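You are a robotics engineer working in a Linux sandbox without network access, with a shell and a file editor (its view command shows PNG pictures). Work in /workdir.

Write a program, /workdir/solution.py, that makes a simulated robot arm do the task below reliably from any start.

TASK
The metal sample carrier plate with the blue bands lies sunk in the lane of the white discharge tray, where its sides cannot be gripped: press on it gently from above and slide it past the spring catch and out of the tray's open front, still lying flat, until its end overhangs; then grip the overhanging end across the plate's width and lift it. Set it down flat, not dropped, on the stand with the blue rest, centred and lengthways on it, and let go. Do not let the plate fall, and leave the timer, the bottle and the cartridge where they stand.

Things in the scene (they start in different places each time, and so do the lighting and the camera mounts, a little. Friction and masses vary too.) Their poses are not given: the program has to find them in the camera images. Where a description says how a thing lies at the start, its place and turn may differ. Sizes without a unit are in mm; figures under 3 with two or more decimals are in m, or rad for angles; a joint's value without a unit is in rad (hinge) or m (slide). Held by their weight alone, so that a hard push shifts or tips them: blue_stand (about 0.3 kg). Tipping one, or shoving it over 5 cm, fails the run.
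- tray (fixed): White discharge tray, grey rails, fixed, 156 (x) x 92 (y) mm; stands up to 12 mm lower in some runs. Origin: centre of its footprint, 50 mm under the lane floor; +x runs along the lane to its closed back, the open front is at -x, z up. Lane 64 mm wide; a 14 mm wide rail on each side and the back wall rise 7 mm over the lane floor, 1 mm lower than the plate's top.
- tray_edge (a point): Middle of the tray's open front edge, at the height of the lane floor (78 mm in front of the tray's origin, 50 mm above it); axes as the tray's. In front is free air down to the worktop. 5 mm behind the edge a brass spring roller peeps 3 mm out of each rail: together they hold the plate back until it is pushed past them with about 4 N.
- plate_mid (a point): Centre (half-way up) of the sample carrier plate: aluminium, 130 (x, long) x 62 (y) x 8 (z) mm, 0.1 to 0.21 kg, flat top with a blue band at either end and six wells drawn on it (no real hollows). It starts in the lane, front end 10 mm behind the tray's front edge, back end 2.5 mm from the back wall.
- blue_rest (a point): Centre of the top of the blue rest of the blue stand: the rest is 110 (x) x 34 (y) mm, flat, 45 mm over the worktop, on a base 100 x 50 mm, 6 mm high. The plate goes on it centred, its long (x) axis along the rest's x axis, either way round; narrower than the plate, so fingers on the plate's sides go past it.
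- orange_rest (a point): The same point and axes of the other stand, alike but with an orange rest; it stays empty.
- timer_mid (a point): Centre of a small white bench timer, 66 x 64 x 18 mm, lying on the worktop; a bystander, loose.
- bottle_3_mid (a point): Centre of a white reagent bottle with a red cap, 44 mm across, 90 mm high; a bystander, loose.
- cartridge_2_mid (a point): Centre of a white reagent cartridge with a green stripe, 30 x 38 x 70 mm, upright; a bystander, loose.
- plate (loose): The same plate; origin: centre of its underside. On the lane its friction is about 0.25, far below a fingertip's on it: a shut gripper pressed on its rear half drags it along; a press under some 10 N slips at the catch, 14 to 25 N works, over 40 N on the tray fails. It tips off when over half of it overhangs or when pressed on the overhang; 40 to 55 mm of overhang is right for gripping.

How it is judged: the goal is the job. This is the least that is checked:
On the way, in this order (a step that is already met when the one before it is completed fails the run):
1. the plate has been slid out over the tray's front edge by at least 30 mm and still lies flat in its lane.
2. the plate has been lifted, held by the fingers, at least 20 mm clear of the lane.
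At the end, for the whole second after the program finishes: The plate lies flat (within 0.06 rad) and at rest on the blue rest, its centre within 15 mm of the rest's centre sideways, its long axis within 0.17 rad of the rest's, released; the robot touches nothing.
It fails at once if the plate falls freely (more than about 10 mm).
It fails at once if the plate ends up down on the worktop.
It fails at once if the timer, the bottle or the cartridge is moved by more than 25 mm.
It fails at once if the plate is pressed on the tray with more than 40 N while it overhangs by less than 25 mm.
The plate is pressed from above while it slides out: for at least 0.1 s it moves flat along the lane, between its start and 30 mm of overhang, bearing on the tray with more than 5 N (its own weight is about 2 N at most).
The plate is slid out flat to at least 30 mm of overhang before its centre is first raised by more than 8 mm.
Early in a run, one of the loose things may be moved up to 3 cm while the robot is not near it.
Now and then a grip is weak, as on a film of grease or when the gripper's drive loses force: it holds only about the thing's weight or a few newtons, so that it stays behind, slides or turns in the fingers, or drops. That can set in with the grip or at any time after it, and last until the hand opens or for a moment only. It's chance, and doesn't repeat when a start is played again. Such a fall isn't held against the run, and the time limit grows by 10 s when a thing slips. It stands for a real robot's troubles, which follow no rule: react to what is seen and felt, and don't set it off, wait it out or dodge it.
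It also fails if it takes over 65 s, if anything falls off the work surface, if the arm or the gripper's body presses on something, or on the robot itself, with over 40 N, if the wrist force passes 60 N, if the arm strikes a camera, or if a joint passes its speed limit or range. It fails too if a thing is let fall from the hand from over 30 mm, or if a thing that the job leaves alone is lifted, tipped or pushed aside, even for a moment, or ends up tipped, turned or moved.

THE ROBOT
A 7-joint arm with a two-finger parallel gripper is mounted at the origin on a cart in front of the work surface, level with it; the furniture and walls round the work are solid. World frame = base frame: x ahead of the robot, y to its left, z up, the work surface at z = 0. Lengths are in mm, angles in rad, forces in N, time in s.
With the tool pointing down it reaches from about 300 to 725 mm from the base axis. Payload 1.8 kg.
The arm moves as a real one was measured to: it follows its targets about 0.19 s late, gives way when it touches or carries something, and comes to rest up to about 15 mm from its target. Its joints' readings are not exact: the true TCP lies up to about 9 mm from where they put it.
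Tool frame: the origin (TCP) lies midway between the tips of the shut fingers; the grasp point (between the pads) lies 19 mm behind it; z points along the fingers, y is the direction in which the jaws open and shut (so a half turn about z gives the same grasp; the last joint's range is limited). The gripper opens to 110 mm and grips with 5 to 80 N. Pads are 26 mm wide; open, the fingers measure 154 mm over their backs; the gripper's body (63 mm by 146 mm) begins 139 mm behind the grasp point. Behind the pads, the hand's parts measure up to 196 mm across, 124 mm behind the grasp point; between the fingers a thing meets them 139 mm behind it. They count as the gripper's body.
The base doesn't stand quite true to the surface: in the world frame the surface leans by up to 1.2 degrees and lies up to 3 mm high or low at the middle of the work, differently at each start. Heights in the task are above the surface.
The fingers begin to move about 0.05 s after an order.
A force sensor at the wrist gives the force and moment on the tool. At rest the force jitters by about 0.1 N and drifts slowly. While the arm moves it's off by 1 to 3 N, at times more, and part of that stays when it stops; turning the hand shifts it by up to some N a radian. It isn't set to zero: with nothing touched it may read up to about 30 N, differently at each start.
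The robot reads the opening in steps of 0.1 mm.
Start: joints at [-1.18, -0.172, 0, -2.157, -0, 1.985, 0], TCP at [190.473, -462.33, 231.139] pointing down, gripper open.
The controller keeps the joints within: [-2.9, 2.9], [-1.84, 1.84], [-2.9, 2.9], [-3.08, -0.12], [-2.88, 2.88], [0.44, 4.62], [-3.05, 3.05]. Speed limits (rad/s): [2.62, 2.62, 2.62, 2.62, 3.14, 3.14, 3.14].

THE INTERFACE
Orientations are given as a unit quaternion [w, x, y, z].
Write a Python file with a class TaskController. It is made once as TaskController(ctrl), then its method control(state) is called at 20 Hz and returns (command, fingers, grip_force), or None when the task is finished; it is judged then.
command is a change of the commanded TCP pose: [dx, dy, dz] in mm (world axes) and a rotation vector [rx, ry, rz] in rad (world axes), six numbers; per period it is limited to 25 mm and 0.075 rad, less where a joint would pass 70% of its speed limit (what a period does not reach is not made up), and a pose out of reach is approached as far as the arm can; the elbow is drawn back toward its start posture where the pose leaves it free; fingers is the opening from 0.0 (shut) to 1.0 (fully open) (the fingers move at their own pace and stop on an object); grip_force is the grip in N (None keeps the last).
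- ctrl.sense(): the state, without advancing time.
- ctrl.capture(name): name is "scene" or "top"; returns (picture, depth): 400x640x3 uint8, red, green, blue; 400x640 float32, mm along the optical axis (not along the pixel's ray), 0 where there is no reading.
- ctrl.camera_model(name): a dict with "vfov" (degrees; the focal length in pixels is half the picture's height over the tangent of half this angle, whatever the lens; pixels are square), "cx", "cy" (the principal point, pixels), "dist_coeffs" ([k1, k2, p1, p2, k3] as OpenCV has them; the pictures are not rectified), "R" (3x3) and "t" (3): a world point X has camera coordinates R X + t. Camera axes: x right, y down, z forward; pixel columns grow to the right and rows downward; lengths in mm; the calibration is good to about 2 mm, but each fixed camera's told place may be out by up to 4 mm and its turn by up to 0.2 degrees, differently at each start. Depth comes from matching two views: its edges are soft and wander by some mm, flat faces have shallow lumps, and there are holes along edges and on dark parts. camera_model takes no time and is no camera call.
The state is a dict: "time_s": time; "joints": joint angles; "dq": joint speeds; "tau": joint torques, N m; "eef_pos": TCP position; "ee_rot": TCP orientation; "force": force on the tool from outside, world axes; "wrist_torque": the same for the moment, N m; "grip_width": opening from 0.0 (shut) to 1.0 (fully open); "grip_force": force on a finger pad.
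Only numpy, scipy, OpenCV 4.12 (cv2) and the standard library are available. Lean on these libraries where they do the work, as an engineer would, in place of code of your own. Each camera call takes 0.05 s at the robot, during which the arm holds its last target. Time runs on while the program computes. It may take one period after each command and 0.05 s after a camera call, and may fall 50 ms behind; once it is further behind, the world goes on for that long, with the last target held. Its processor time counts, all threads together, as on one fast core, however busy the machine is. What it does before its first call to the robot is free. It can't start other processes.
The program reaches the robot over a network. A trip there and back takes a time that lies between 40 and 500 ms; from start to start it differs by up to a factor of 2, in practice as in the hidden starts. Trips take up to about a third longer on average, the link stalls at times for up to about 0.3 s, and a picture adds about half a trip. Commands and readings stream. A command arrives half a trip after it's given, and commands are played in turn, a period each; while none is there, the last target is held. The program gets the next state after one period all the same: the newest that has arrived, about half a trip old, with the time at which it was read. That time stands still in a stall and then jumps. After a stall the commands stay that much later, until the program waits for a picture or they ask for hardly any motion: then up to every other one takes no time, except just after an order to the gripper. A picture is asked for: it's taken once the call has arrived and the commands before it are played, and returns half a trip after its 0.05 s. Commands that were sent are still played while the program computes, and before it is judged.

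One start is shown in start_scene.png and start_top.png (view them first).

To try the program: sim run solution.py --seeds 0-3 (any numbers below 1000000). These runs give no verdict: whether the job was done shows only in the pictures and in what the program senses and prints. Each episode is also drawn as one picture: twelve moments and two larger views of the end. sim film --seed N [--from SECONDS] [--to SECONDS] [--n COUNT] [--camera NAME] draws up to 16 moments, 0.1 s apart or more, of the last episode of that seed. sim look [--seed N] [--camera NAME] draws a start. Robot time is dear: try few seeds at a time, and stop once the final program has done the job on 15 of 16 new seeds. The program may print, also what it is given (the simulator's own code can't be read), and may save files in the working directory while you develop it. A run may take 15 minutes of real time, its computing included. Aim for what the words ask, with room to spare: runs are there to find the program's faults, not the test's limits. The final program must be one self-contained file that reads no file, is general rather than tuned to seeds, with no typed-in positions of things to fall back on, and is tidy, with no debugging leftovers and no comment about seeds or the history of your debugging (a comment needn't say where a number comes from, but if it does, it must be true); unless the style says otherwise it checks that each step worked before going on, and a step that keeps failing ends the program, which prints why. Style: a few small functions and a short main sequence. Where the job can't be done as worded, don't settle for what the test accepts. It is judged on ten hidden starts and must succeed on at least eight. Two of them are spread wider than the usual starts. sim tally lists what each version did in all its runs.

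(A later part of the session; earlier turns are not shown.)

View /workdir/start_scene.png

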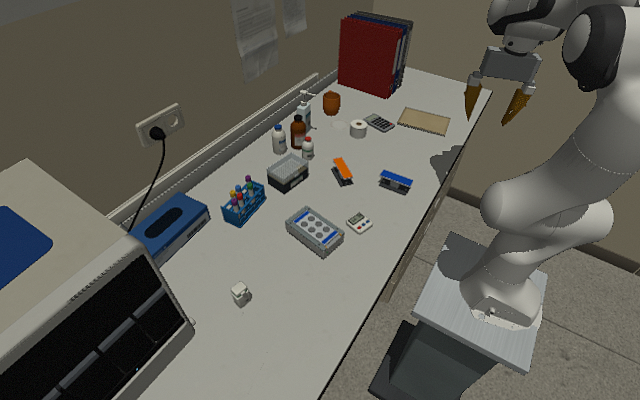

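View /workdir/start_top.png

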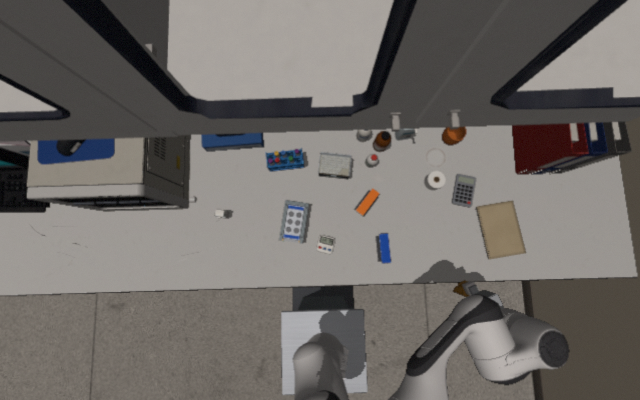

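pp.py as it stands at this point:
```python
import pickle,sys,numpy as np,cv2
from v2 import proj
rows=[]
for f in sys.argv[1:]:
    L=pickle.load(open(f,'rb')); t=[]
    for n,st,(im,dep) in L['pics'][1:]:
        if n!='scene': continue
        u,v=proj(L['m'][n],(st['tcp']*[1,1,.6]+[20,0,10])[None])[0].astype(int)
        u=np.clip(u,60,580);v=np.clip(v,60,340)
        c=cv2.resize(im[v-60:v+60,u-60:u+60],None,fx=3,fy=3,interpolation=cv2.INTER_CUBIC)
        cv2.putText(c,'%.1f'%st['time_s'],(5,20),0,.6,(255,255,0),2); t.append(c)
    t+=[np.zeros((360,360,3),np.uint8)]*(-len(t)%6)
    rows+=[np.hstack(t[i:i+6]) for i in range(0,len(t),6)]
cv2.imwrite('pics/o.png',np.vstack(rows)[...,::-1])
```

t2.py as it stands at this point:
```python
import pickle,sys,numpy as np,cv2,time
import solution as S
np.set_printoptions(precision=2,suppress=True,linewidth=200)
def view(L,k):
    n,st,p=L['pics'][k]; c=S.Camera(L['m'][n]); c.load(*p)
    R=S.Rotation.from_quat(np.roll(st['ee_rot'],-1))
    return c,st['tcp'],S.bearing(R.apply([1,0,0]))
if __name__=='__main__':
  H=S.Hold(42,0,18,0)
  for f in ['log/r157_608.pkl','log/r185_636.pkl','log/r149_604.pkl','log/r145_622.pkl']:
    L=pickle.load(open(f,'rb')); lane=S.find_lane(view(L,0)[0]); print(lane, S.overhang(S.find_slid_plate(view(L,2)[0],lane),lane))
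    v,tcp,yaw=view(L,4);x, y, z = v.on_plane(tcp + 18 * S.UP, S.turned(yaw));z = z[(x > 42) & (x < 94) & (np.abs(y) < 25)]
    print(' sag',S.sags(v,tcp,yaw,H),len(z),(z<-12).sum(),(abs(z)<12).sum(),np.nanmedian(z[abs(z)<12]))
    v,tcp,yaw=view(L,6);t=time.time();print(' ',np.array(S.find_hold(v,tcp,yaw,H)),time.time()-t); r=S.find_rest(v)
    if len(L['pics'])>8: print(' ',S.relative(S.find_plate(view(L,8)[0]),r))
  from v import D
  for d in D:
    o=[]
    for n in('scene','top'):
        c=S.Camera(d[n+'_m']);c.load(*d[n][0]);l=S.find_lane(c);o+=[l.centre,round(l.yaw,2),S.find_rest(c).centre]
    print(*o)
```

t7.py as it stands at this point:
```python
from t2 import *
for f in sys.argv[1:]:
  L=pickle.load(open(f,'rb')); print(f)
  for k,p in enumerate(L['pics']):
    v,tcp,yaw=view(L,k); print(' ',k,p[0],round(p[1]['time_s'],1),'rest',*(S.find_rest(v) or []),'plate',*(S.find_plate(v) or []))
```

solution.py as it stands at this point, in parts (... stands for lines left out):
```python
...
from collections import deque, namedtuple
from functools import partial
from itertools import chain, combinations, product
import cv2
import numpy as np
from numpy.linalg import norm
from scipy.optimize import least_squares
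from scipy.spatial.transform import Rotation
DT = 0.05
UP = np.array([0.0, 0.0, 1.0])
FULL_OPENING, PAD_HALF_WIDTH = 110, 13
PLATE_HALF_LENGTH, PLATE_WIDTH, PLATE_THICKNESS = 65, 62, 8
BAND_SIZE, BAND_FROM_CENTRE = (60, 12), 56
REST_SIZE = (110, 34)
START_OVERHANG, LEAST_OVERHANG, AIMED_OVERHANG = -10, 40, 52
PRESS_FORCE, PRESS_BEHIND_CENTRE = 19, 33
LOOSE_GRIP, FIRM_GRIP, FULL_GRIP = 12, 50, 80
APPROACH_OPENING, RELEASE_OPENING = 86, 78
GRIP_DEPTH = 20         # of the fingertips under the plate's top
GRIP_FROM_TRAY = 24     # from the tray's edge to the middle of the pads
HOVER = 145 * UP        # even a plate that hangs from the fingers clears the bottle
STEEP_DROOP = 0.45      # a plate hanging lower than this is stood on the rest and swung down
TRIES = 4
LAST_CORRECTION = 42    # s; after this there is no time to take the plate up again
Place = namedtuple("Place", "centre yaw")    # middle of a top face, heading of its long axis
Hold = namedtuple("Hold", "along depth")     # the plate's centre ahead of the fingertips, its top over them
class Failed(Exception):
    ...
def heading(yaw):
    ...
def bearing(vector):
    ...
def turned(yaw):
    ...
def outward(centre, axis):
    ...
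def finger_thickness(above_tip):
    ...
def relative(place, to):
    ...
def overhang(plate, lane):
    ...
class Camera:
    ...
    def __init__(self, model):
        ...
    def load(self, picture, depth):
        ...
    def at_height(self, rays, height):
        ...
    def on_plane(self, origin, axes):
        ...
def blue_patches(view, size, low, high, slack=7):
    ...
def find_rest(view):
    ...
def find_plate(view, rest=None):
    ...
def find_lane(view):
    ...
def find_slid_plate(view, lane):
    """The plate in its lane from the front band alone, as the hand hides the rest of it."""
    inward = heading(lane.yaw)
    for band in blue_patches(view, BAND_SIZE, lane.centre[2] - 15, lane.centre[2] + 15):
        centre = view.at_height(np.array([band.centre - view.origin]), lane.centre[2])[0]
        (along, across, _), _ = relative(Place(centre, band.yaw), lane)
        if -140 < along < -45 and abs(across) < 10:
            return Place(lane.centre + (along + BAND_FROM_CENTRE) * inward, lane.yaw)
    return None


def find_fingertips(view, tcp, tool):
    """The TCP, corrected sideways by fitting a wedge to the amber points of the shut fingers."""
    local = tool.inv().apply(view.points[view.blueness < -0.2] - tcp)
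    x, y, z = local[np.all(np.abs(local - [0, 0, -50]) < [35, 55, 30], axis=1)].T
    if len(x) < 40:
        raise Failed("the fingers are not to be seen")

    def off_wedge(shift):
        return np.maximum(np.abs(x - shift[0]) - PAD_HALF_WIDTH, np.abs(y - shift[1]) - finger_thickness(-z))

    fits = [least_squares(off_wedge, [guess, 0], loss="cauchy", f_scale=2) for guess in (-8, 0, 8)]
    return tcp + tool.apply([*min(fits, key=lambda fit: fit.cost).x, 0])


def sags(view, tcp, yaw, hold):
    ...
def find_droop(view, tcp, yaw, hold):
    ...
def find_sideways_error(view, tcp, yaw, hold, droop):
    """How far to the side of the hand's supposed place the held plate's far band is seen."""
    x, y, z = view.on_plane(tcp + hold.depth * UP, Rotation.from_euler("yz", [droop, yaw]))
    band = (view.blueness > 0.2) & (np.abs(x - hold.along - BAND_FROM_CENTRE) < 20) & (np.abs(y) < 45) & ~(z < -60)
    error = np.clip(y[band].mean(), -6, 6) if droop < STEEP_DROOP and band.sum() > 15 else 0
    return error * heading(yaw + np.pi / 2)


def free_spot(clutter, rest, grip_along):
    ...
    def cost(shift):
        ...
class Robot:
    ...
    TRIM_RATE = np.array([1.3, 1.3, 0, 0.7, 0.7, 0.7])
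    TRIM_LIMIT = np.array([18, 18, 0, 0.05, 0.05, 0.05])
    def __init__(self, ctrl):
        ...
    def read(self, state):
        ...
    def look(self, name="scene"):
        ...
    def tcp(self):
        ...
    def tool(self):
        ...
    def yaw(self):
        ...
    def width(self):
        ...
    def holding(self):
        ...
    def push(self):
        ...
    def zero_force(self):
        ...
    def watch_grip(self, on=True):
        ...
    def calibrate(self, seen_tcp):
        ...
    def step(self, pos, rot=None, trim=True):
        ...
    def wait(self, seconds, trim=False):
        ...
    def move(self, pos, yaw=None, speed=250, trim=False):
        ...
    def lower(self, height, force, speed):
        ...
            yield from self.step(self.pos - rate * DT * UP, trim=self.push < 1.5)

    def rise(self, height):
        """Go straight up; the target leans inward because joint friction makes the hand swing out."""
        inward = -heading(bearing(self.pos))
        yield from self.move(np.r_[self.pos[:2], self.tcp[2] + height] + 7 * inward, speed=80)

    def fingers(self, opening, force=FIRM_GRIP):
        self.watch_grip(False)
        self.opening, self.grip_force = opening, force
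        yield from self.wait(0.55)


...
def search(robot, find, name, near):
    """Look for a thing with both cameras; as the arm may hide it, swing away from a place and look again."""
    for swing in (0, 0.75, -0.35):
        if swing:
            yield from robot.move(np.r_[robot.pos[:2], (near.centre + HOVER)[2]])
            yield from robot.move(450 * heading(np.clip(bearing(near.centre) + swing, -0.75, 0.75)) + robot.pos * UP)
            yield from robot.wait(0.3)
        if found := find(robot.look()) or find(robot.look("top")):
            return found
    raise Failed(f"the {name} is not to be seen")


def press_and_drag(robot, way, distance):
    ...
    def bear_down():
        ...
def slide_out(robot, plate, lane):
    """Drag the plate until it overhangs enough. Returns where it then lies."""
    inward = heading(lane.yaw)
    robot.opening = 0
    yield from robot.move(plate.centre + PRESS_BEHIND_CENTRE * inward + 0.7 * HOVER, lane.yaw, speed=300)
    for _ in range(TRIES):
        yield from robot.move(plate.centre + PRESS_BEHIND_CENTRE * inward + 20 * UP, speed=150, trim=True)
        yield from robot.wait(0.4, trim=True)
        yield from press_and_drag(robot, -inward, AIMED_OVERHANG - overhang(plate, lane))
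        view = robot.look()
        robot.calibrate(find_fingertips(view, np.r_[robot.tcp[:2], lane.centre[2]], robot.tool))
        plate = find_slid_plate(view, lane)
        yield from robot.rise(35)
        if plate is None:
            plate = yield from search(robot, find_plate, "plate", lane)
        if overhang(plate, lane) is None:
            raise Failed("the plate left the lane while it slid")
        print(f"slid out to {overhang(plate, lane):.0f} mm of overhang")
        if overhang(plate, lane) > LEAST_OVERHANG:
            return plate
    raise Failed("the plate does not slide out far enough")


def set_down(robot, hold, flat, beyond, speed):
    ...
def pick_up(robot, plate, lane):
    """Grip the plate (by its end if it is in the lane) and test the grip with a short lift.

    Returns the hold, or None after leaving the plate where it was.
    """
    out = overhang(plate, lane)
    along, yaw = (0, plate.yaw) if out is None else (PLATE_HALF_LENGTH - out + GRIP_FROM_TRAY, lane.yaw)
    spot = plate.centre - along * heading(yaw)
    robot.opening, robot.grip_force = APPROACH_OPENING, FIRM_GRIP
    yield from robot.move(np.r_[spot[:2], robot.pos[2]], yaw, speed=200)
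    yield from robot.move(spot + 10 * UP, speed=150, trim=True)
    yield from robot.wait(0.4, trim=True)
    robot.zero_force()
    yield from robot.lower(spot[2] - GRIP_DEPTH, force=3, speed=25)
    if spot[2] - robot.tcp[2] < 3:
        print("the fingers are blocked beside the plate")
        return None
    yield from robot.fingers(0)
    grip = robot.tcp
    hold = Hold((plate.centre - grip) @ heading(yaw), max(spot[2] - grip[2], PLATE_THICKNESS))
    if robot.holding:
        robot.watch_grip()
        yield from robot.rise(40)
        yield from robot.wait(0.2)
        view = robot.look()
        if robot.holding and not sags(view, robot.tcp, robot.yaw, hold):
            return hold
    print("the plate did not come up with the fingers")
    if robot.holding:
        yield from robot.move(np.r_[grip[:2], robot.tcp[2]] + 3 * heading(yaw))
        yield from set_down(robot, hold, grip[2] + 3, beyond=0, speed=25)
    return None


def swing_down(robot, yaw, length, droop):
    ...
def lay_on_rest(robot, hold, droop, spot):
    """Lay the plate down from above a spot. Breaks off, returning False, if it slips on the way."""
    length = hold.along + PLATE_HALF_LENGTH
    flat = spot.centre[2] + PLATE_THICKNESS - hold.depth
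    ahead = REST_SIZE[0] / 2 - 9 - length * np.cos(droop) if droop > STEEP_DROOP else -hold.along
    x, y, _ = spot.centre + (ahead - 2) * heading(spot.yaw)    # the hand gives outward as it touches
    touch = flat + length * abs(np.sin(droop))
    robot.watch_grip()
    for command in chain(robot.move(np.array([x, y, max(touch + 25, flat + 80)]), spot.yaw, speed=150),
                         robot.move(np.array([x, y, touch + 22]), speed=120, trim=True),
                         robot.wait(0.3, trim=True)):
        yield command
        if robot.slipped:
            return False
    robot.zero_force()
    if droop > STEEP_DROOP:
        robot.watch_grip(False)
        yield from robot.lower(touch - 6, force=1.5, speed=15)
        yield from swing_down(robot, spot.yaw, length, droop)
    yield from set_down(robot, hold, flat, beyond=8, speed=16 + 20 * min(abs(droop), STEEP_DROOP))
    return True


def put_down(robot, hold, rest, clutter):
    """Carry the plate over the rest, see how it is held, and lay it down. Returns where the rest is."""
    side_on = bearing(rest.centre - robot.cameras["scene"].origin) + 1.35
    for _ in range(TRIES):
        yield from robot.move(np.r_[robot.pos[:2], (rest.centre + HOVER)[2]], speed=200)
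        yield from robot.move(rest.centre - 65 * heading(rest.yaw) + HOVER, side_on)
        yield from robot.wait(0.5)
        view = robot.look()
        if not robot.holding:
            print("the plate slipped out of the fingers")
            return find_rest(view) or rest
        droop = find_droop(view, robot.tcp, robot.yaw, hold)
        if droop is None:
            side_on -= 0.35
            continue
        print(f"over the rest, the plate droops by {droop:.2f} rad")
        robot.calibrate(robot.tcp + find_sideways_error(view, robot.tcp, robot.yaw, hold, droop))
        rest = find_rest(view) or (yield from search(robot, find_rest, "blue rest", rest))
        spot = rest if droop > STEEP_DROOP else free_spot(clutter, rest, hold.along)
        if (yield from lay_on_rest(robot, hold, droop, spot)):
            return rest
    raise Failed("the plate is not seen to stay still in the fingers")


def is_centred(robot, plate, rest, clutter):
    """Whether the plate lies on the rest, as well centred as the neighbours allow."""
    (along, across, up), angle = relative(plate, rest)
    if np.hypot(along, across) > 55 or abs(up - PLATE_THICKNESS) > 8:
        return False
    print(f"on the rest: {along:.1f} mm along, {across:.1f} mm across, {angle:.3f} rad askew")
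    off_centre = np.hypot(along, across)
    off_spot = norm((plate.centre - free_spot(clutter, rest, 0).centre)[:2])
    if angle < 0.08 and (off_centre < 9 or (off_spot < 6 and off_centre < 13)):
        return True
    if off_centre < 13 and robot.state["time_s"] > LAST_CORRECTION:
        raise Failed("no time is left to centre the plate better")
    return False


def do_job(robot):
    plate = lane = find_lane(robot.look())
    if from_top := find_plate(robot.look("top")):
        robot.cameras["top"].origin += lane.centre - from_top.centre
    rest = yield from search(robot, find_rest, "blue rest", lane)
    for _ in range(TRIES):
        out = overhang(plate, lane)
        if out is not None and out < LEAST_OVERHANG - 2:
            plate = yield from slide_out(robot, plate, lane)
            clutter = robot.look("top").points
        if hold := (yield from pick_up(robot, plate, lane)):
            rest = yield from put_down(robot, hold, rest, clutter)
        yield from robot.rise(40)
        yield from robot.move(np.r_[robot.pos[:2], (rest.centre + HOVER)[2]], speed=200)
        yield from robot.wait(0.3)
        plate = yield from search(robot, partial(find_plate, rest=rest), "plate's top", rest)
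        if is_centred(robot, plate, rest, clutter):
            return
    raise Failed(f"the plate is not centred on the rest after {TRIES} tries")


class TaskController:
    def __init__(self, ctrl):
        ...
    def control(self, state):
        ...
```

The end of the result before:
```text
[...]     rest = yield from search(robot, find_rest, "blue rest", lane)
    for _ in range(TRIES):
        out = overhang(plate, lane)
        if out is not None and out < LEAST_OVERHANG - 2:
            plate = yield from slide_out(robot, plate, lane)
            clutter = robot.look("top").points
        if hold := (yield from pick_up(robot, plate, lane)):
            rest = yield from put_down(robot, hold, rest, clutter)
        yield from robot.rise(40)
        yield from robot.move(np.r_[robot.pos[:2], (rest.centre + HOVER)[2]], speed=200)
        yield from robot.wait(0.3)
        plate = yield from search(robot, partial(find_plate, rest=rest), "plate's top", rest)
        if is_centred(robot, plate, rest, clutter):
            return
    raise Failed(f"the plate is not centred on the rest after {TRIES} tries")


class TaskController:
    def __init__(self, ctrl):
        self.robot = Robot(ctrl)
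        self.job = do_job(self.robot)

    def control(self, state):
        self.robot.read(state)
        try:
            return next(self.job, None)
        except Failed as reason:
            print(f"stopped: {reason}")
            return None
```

```bash
cd /workdir; python3 - <<'E'
s=open('solution.py').read()
def R(a,b):
    global s
    assert s.count(a)==1,(s.count(a),a)
    s=s.replace(a,b)
R("""grip[2] + 3, beyond=0, speed=25)
""","""grip[2] + 3, beyond=0, speed=25)
    else:
        yield from robot.fingers(APPROACH_OPENING)
""")
R("beyond=8","beyond=11")
R('''    plate = lane = find_lane(robot.look())
    if from_top := find_plate(robot.look("top")):
        robot.cameras["top"].origin += lane.centre - from_top.centre
''','''    lane = find_lane(robot.look())
    if from_top := find_plate(robot.look("top")):    # make the two cameras agree
        robot.cameras["top"].origin += lane.centre - from_top.centre
''')
R('''    for _ in range(TRIES):
        out = overhang(plate, lane)
        if out is not None and out < LEAST_OVERHANG - 2:
            plate = yield from slide_out(robot, plate, lane)
            clutter = robot.look("top").points
        if hold''','''    plate = yield from slide_out(robot, lane, lane)
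    clutter = robot.look("top").points
    for _ in range(TRIES):
        if hold''')
R('''        yield from robot.rise(40)
        yield from robot.move(np.r_[robot.pos[:2], (rest.centre + HOVER)[2]], speed=200)
        yield from robot.wait(0.3)
        plate = yield from search(robot, partial(find_plate, rest=rest), "plate's top", rest)
        if is_centred(robot, plate, rest, clutter):
            return
''','''        plate = yield from withdraw_and_look(robot, rest)
        if is_centred(robot, plate, rest, clutter):
            return
        if (out := overhang(plate, lane)) is not None and out < LEAST_OVERHANG - 3:
            plate = yield from slide_out(robot, plate, lane)
''')
R('''def is_centred''','''def withdraw_and_look(robot, rest):
    """Take the empty hand up and out of the way. Returns where the plate lies."""
    yield from robot.rise(40)
    yield from robot.climb(rest)
    yield from robot.wait(0.3)
    return (yield from search(robot, partial(find_plate, rest=rest), "plate's top", rest))


def is_centred''')
R("robot.move(np.r_[robot.pos[:2], (rest.centre + HOVER)[2]], speed=200)","robot.climb(rest)")
R("robot.move(np.r_[robot.pos[:2], (near.centre + HOVER)[2]])","robot.climb(near)")
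R('''    def fingers(self''','''    def climb(self, place):
        """Go up to the travelling height over a place."""
        yield from self.move(np.r_[self.pos[:2], (place.centre + HOVER)[2]], speed=200)

    def fingers(self''')
R("as the hand hides the rest of it","as the hand hides the other one")
open('solution.py','w').write(s)
E
cat solution.py devtail.py > dev.py; for s in 11 114; do sim run dev.py --seeds $s | grep -v -e '^1 run'; done; sim tally | tail -2; python3 pp.py log/r138_646.pkl
```

View /workdir/pics/o.png

```text
seed 11: ran (48.97 s, 0.07 s of it while the program computed)
  peaks (forces smoothed over 0.04 s; joint_speed as a share of its limit): {'wrist_N': 19.15, 'joint_speed': 0.35}
  printed:
    slid out to 48 mm of overhang
    over the rest, the plate droops by 0.00 rad
    on the rest: 24.0 mm along, -10.0 mm across, 0.022 rad askew
    over the rest, the plate droops by 0.00 rad
    on the rest: -3.6 mm along, -8.4 mm across, 0.014 rad askew
    log/r138_646.pkl offset [-7.69  1.3  -2.05]
seed 11 drawn, picture: /workdir/pics/film_37_11.png
seed 114: ran (28.53 s, 0.27 s of it while the program computed)
  peaks (forces smoothed over 0.04 s; joint_speed as a share of its limit): {'wrist_N': 19.56, 'joint_speed': 0.32}
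  printed:
    slid out to 49 mm of overhang
    over the rest, the plate droops by 0.06 rad
    on the rest: -0.4 mm along, 5.0 mm across, 0.014 rad askew
    log/r142_635.pkl offset [-2.82  3.43 -2.99]
seed 114 drawn, picture: /workdir/pics/film_38_114.png
version 13, dev.py: 2 runs, on seeds 11,114; peak wrist force 20 N, highest fall 0 mm, largest shift of a thing to be left alone 0 mm
The program as it stands hasn't run.
```

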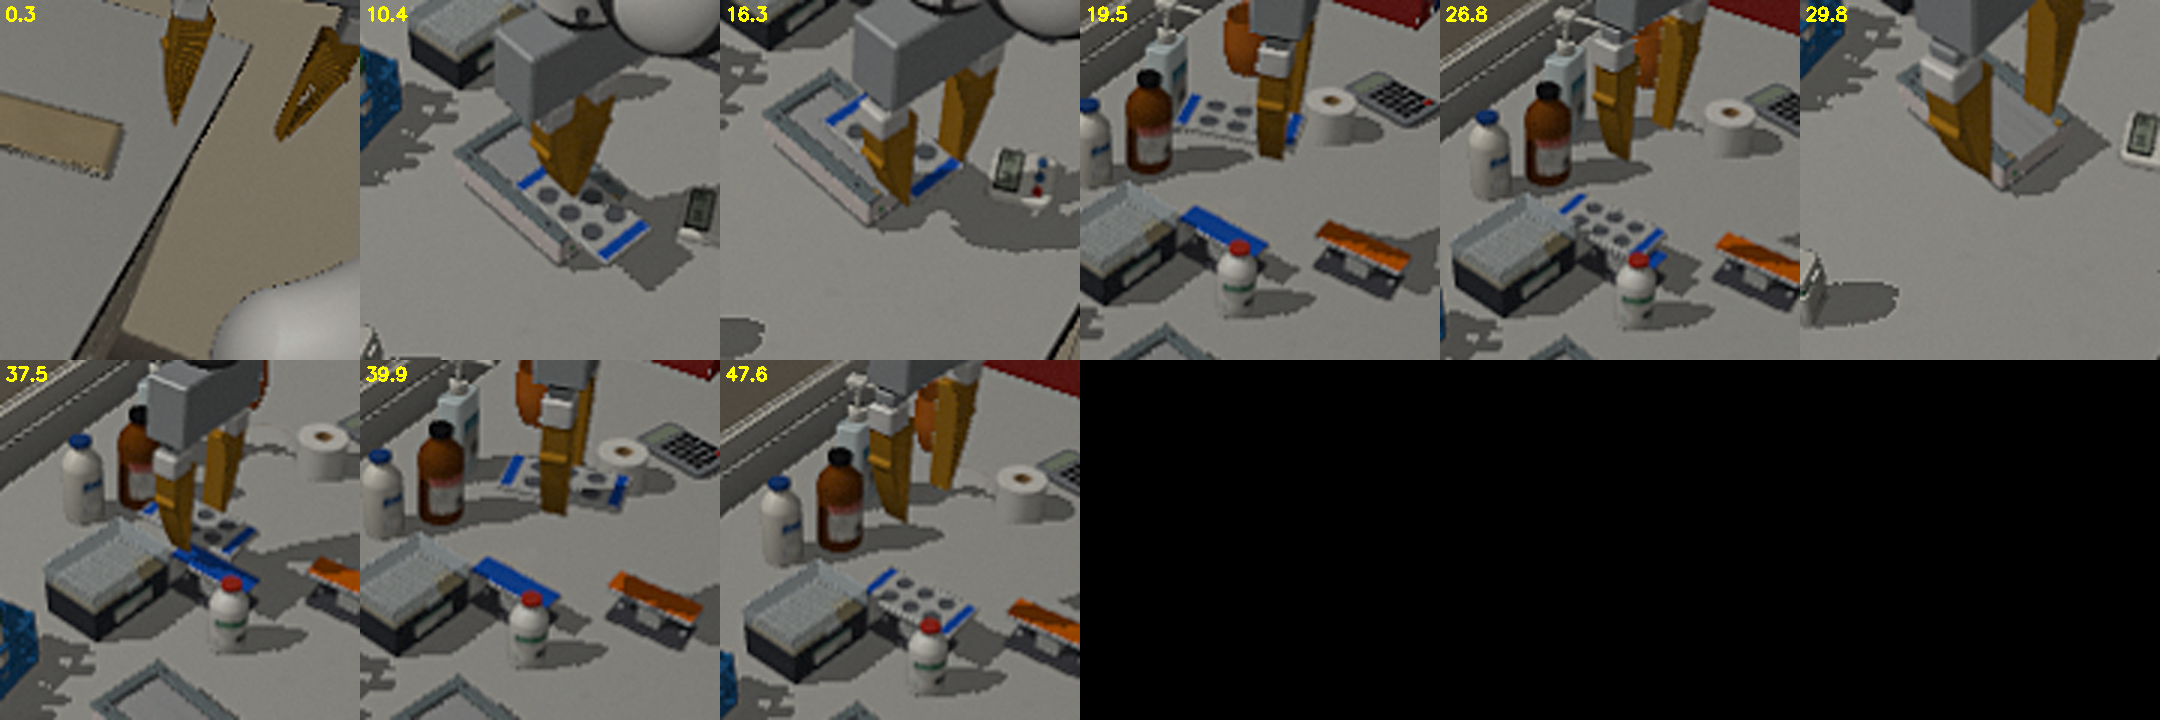

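```bash
cd /workdir; sim run solution.py --seeds 500-507; sim tally | tail -2
```

```text
seed 500: ran (30.49 s, 0.06 s of it while the program computed)
  peaks (forces smoothed over 0.04 s; joint_speed as a share of its limit): {'wrist_N': 18.93, 'joint_speed': 0.35}
  printed:
    slid out to 51 mm of overhang
    over the rest, the plate droops by 0.00 rad
    on the rest: 2.8 mm along, -8.3 mm across, 0.007 rad askew
seed 501: ran (35.48 s, 0.05 s of it while the program computed)
  peaks (forces smoothed over 0.04 s; joint_speed as a share of its limit): {'wrist_N': 19.15, 'joint_speed': 0.23}
  printed:
    slid out to 48 mm of overhang
    the plate did not come up with the fingers
    over the rest, the plate droops by 0.00 rad
    on the rest: 0.7 mm along, -3.7 mm across, 0.053 rad askew
seed 502: ran (30.34 s, 0.1 s of it while the program computed)
  peaks (forces smoothed over 0.04 s; joint_speed as a share of its limit): {'wrist_N': 19.47, 'joint_speed': 0.27}
  printed:
    slid out to 51 mm of overhang
    over the rest, the plate droops by 0.00 rad
    on the rest: 6.3 mm along, -3.6 mm across, 0.001 rad askew
seed 503: ran (28.46 s, 0.05 s of it while the program computed)
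  peaks (forces smoothed over 0.04 s; joint_speed as a share of its limit): {'wrist_N': 18.78, 'joint_speed': 0.28}
  printed:
    slid out to 51 mm of overhang
    over the rest, the plate droops by 0.08 rad
    on the rest: 2.4 mm along, -4.1 mm across, 0.003 rad askew
seed 504: ran (28.12 s)
  peaks (forces smoothed over 0.04 s; joint_speed as a share of its limit): {'wrist_N': 19.36, 'joint_speed': 0.23}
  printed:
    slid out to 49 mm of overhang
    over the rest, the plate droops by 0.00 rad
    on the rest: 5.9 mm along, -2.6 mm across, 0.032 rad askew
seed 505: ran (12.2 s)
  peaks (forces smoothed over 0.04 s; joint_speed as a share of its limit): {'wrist_N': 19.12, 'joint_speed': 0.27}
  printed:
    stopped: the fingers are not to be seen
seed 506: ran (30.19 s, 0.25 s of it while the program computed)
  peaks (forces smoothed over 0.04 s; joint_speed as a share of its limit): {'wrist_N': 19.6, 'joint_speed': 0.3}
  printed:
    slid out to 48 mm of overhang
    over the rest, the plate droops by 0.15 rad
    on the rest: 1.4 mm along, 4.0 mm across, 0.009 rad askew
seed 507: ran (28.47 s, 0.12 s of it while the program computed)
  peaks (forces smoothed over 0.04 s; joint_speed as a share of its limit): {'wrist_N': 18.43, 'joint_speed': 0.25}
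  printed:
    slid out to 49 mm of overhang
    over the rest, the plate droops by 0.00 rad
    on the rest: 1.4 mm along, -1.2 mm across, 0.020 rad askew
seed 500 drawn, picture: /workdir/pics/film_46_500.png
seed 501 drawn, picture: /workdir/pics/film_46_501.png
seed 502 drawn, picture: /workdir/pics/film_46_502.png
seed 503 drawn, picture: /workdir/pics/film_46_503.png
seed 504 drawn, picture: /workdir/pics/film_46_504.png
seed 505 drawn, picture: /workdir/pics/film_46_505.png
seed 506 drawn, picture: /workdir/pics/film_46_506.png
seed 507 drawn, picture: /workdir/pics/film_46_507.png
8 run
version 13, dev.py: 2 runs, on seeds 11,114; peak wrist force 20 N, highest fall 0 mm, largest shift of a thing to be left alone 0 mm
version 14, solution.py as it stands: 8 runs, on seeds 500-507; peak wrist force 20 N, highest fall 0 mm, largest shift of a thing to be left alone 0 mm
```

View /workdir/pics/film_46_505.png

View /workdir/pics/film_46_501.png

```bash
cd /workdir; cat > t9.py <<'E'
from t2 import *
import glob
for f in sorted(glob.glob('log/r*.pkl')):
  L=pickle.load(open(f,'rb'))
  k=[k for k,p in enumerate(L['pics']) if p[0]=='scene' and p[1]['time_s']>5][0]
  v,tcp,yaw=view(L,k); R=S.Rotation.from_quat(np.roll(L['pics'][k][1]['ee_rot'],-1)); l=S.find_lane(view(L,0)[0])
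  loc=R.inv().apply(v.points[v.blueness<-.2]-tcp); n=np.all(np.abs(loc-[0,0,-50])<[35,55,30],axis=1).sum()
  print(f,l.centre[:2].round(),round(l.yaw,2),'view angle %.2f'%(l.yaw-S.bearing(l.centre-v.origin)),n)
E
python3 t9.py
```

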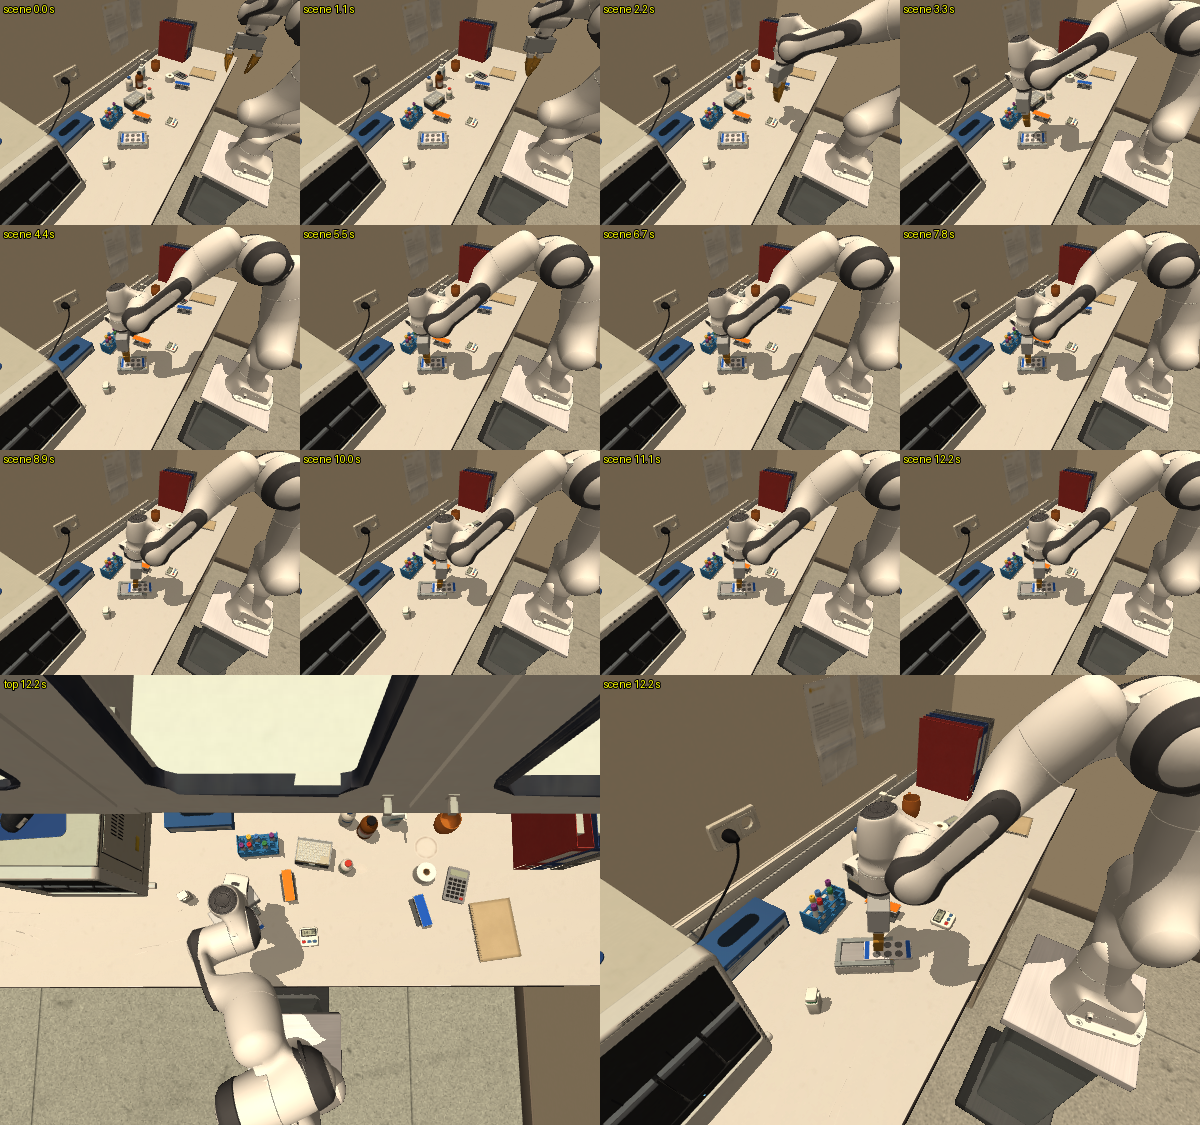

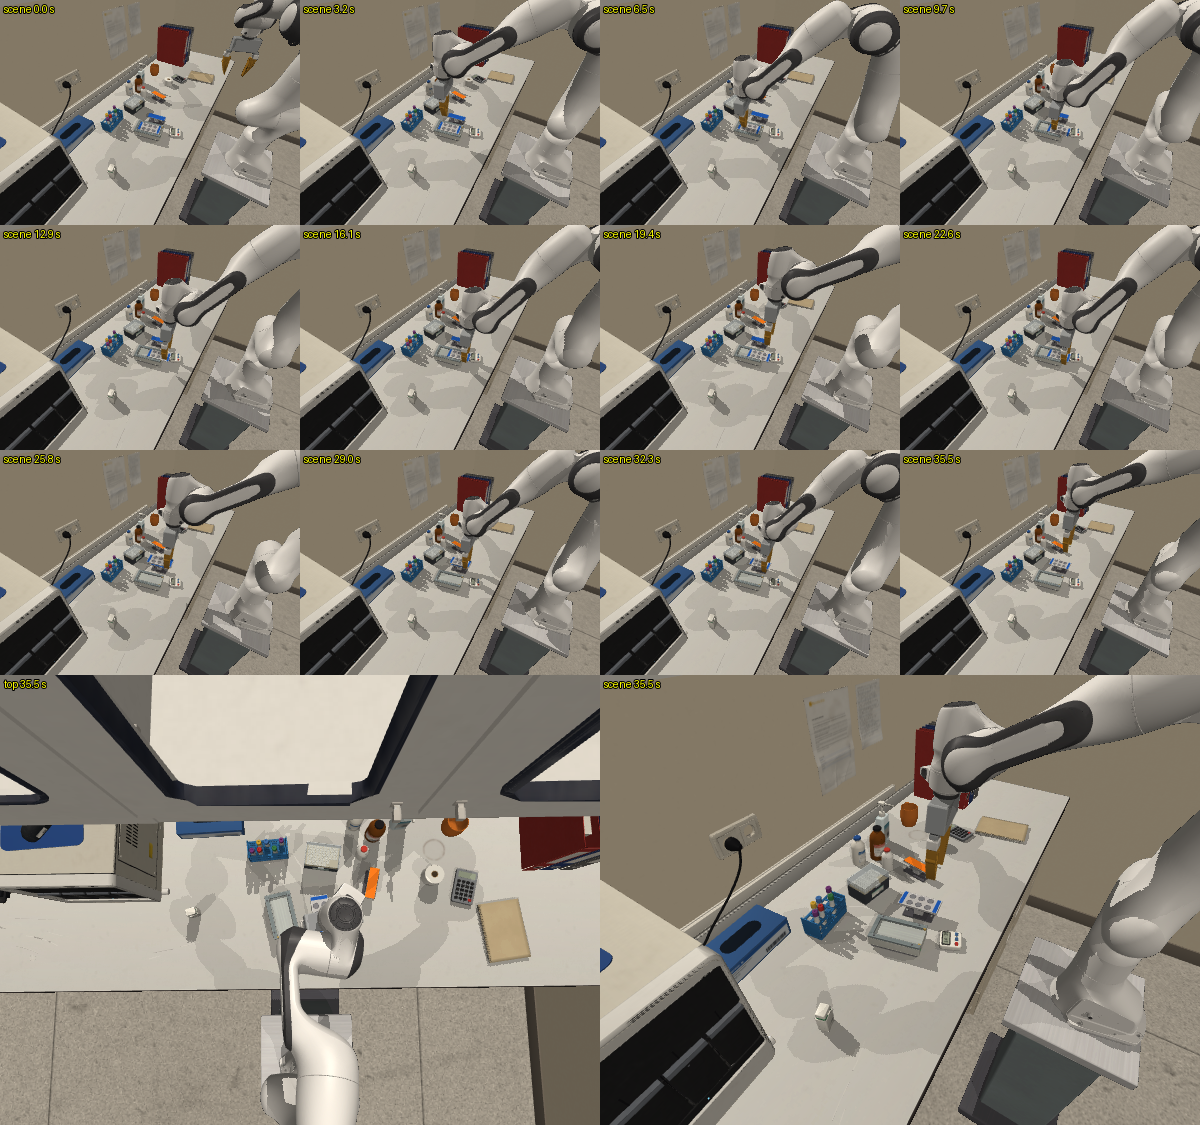

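```text
log/r136_609.pkl [432. 290.] -0.05 view angle 0.77 225
log/r138_646.pkl [504.  85.] -0.24 view angle 0.75 213
log/r142_635.pkl [554.  26.] 0.34 view angle 1.31 117
log/r145_622.pkl [554.  95.] 0.24 view angle 1.15 132
log/r146_637.pkl [530. 272.] 0.42 view angle 1.18 120
log/r146_648.pkl [516. 102.] 0.49 view angle 1.47 77
log/r148_631.pkl [562.  22.] -0.09 view angle 0.89 186
log/r149_604.pkl [536. 175.] -0.17 view angle 0.67 254
log/r154_619.pkl [539.  92.] 0.07 view angle 1.01 170
log/r154_630.pkl [518.  57.] -0.11 view angle 0.90 188
log/r155_637.pkl [486. 236.] 0.47 view angle 1.35 84
log/r157_608.pkl [557. 100.] -0.23 view angle 0.67 231
log/r162_630.pkl [498. 158.] -0.01 view angle 0.94 174
log/r162_634.pkl [508. 165.] -0.13 view angle 0.81 204
log/r162_638.pkl [417. 321.] -0.1 view angle 0.79 189
log/r165_654.pkl [479. 261.] 0.42 view angle 1.32 98
log/r171_629.pkl [578.  99.] -0.01 view angle 0.91 176
log/r177_641.pkl [568. 104.] -0.18 view angle 0.76 212
log/r185_636.pkl [618. 241.] 0.57 view angle 1.31 127
log/r185_640.pkl [542. 163.] 0.06 view angle 0.99 155
```

```bash
cd /workdir; python3 - <<'E'
s=open('solution.py').read()
def R(a,b):
    global s
    assert s.count(a)==1,(s.count(a),a)
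    s=s.replace(a,b)
R('''        raise Failed("the fingers are not to be seen")
''','''        print("the fingers are not to be seen: going by the joint readings")
        return tcp
''')
R('''    robot.opening = 0
    yield from robot.move(plate.centre + PRESS_BEHIND_CENTRE * inward + 0.7 * HOVER, lane.yaw, speed=300)
''','''    sight = bearing(lane.centre - robot.cameras["scene"].origin)
    yaw = np.clip(lane.yaw, sight + 0.5, sight + 1.0)    # shows the camera the fingers' flat face
    robot.opening = 0
    yield from robot.move(plate.centre + PRESS_BEHIND_CENTRE * inward + 0.7 * HOVER, yaw, speed=300)
''')
R('''    """How far to the side of the hand's supposed place the held plate's far band is seen."""''',
  '''    """The hand's sideways error by the held plate's far band; a noisy measure, so taken in part."""''')
R("np.clip(y[band].mean(), -6, 6)","0.6 * np.clip(y[band].mean(), -8, 8)")
R("(ahead - 2)","(ahead - 3)")
R("REST_SIZE[0] / 2 - 9 -","REST_SIZE[0] / 2 - 8 -")
open('solution.py','w').write(s)
E
rm log/r*.pkl; cat solution.py devtail.py > dev.py; for s in 505 500; do sim run dev.py --seeds $s | grep -v -e '^1 run'; done; python3 t9.py; python3 pp.py log/r*.pkl; python3 t7.py log/r*.pkl
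```

View /workdir/pics/o.png

```text
seed 505: ran (30.27 s)
  peaks (forces smoothed over 0.04 s; joint_speed as a share of its limit): {'wrist_N': 19.0, 'joint_speed': 0.27}
  printed:
    slid out to 50 mm of overhang
    over the rest, the plate droops by 0.00 rad
    on the rest: 2.8 mm along, 0.6 mm across, 0.007 rad askew
    log/r168_631.pkl offset [-4.45  1.12 -1.75]
seed 505 drawn, picture: /workdir/pics/film_47_505.png
seed 500: ran (30.48 s)
  peaks (forces smoothed over 0.04 s; joint_speed as a share of its limit): {'wrist_N': 18.96, 'joint_speed': 0.35}
  printed:
    slid out to 51 mm of overhang
    over the rest, the plate droops by 0.00 rad
    on the rest: 2.0 mm along, -6.4 mm across, 0.021 rad askew
    log/r167_663.pkl offset [-0.53  5.09 -2.15]
seed 500 drawn, picture: /workdir/pics/film_48_500.png
log/r167_663.pkl [636. 294.] 0.1 view angle 0.76 239
log/r168_631.pkl [529. 200.] 0.6 view angle 1.48 159
log/r167_663.pkl
  0 scene 0.1 rest [ 433.45 -331.63   45.47] 0.20962370407584377 plate [636.23 294.17  50.57] 0.09715582002659241
  1 top 0.2 rest [ 437.07 -328.56   47.69] 0.20817529971089122 plate [640.3  293.06  48.03] 0.10682622443387911
  2 scene 0.3 rest [ 433.03 -330.04   46.65] 0.2096237040758441 plate [635.96 294.26  51.  ] 0.0949534349775746
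  3 scene 11.5 rest [ 448.4  -318.06   45.79] 0.21558137661555896 plate
  4 top 12.6 rest [ 452.36 -315.11   49.3 ] 0.2204580575441107 plate
  5 scene 17.5 rest [ 447.96 -316.54   46.93] 0.21558137661555862 plate
  6 scene 22.0 rest [ 448.46 -318.2    45.82] 0.21632798812288195 plate
  7 scene 29.2 rest plate [ 450.97 -321.15   55.96] 0.19528335226877425
log/r168_631.pkl
  0 scene 0.1 rest [ 513.64 -426.6    50.86] 0.2824486455071629 plate [528.61 200.11  46.53] 0.6016373224694698
  1 top 0.2 rest [ 514.75 -418.22   52.5 ] 0.2849119159668372 plate [531.97 202.91  49.83] 0.6020750336215811
  2 scene 0.3 rest [ 513.56 -426.71   50.73] 0.28036709136222693 plate [528.54 200.2   46.68] 0.6016373224694699
  3 scene 10.9 rest plate [479.86 166.07  47.24] 0.6016349558349167
  4 top 12.0 rest [ 505.48 -437.53   52.94] 0.2764704142680245 plate
  5 scene 17.2 rest plate
  6 scene 21.5 rest [ 504.45 -445.69   51.4 ] 0.29055417403421757 plate
  7 scene 28.9 rest plate [ 506.58 -443.16   60.15] 0.29724317218682383
```

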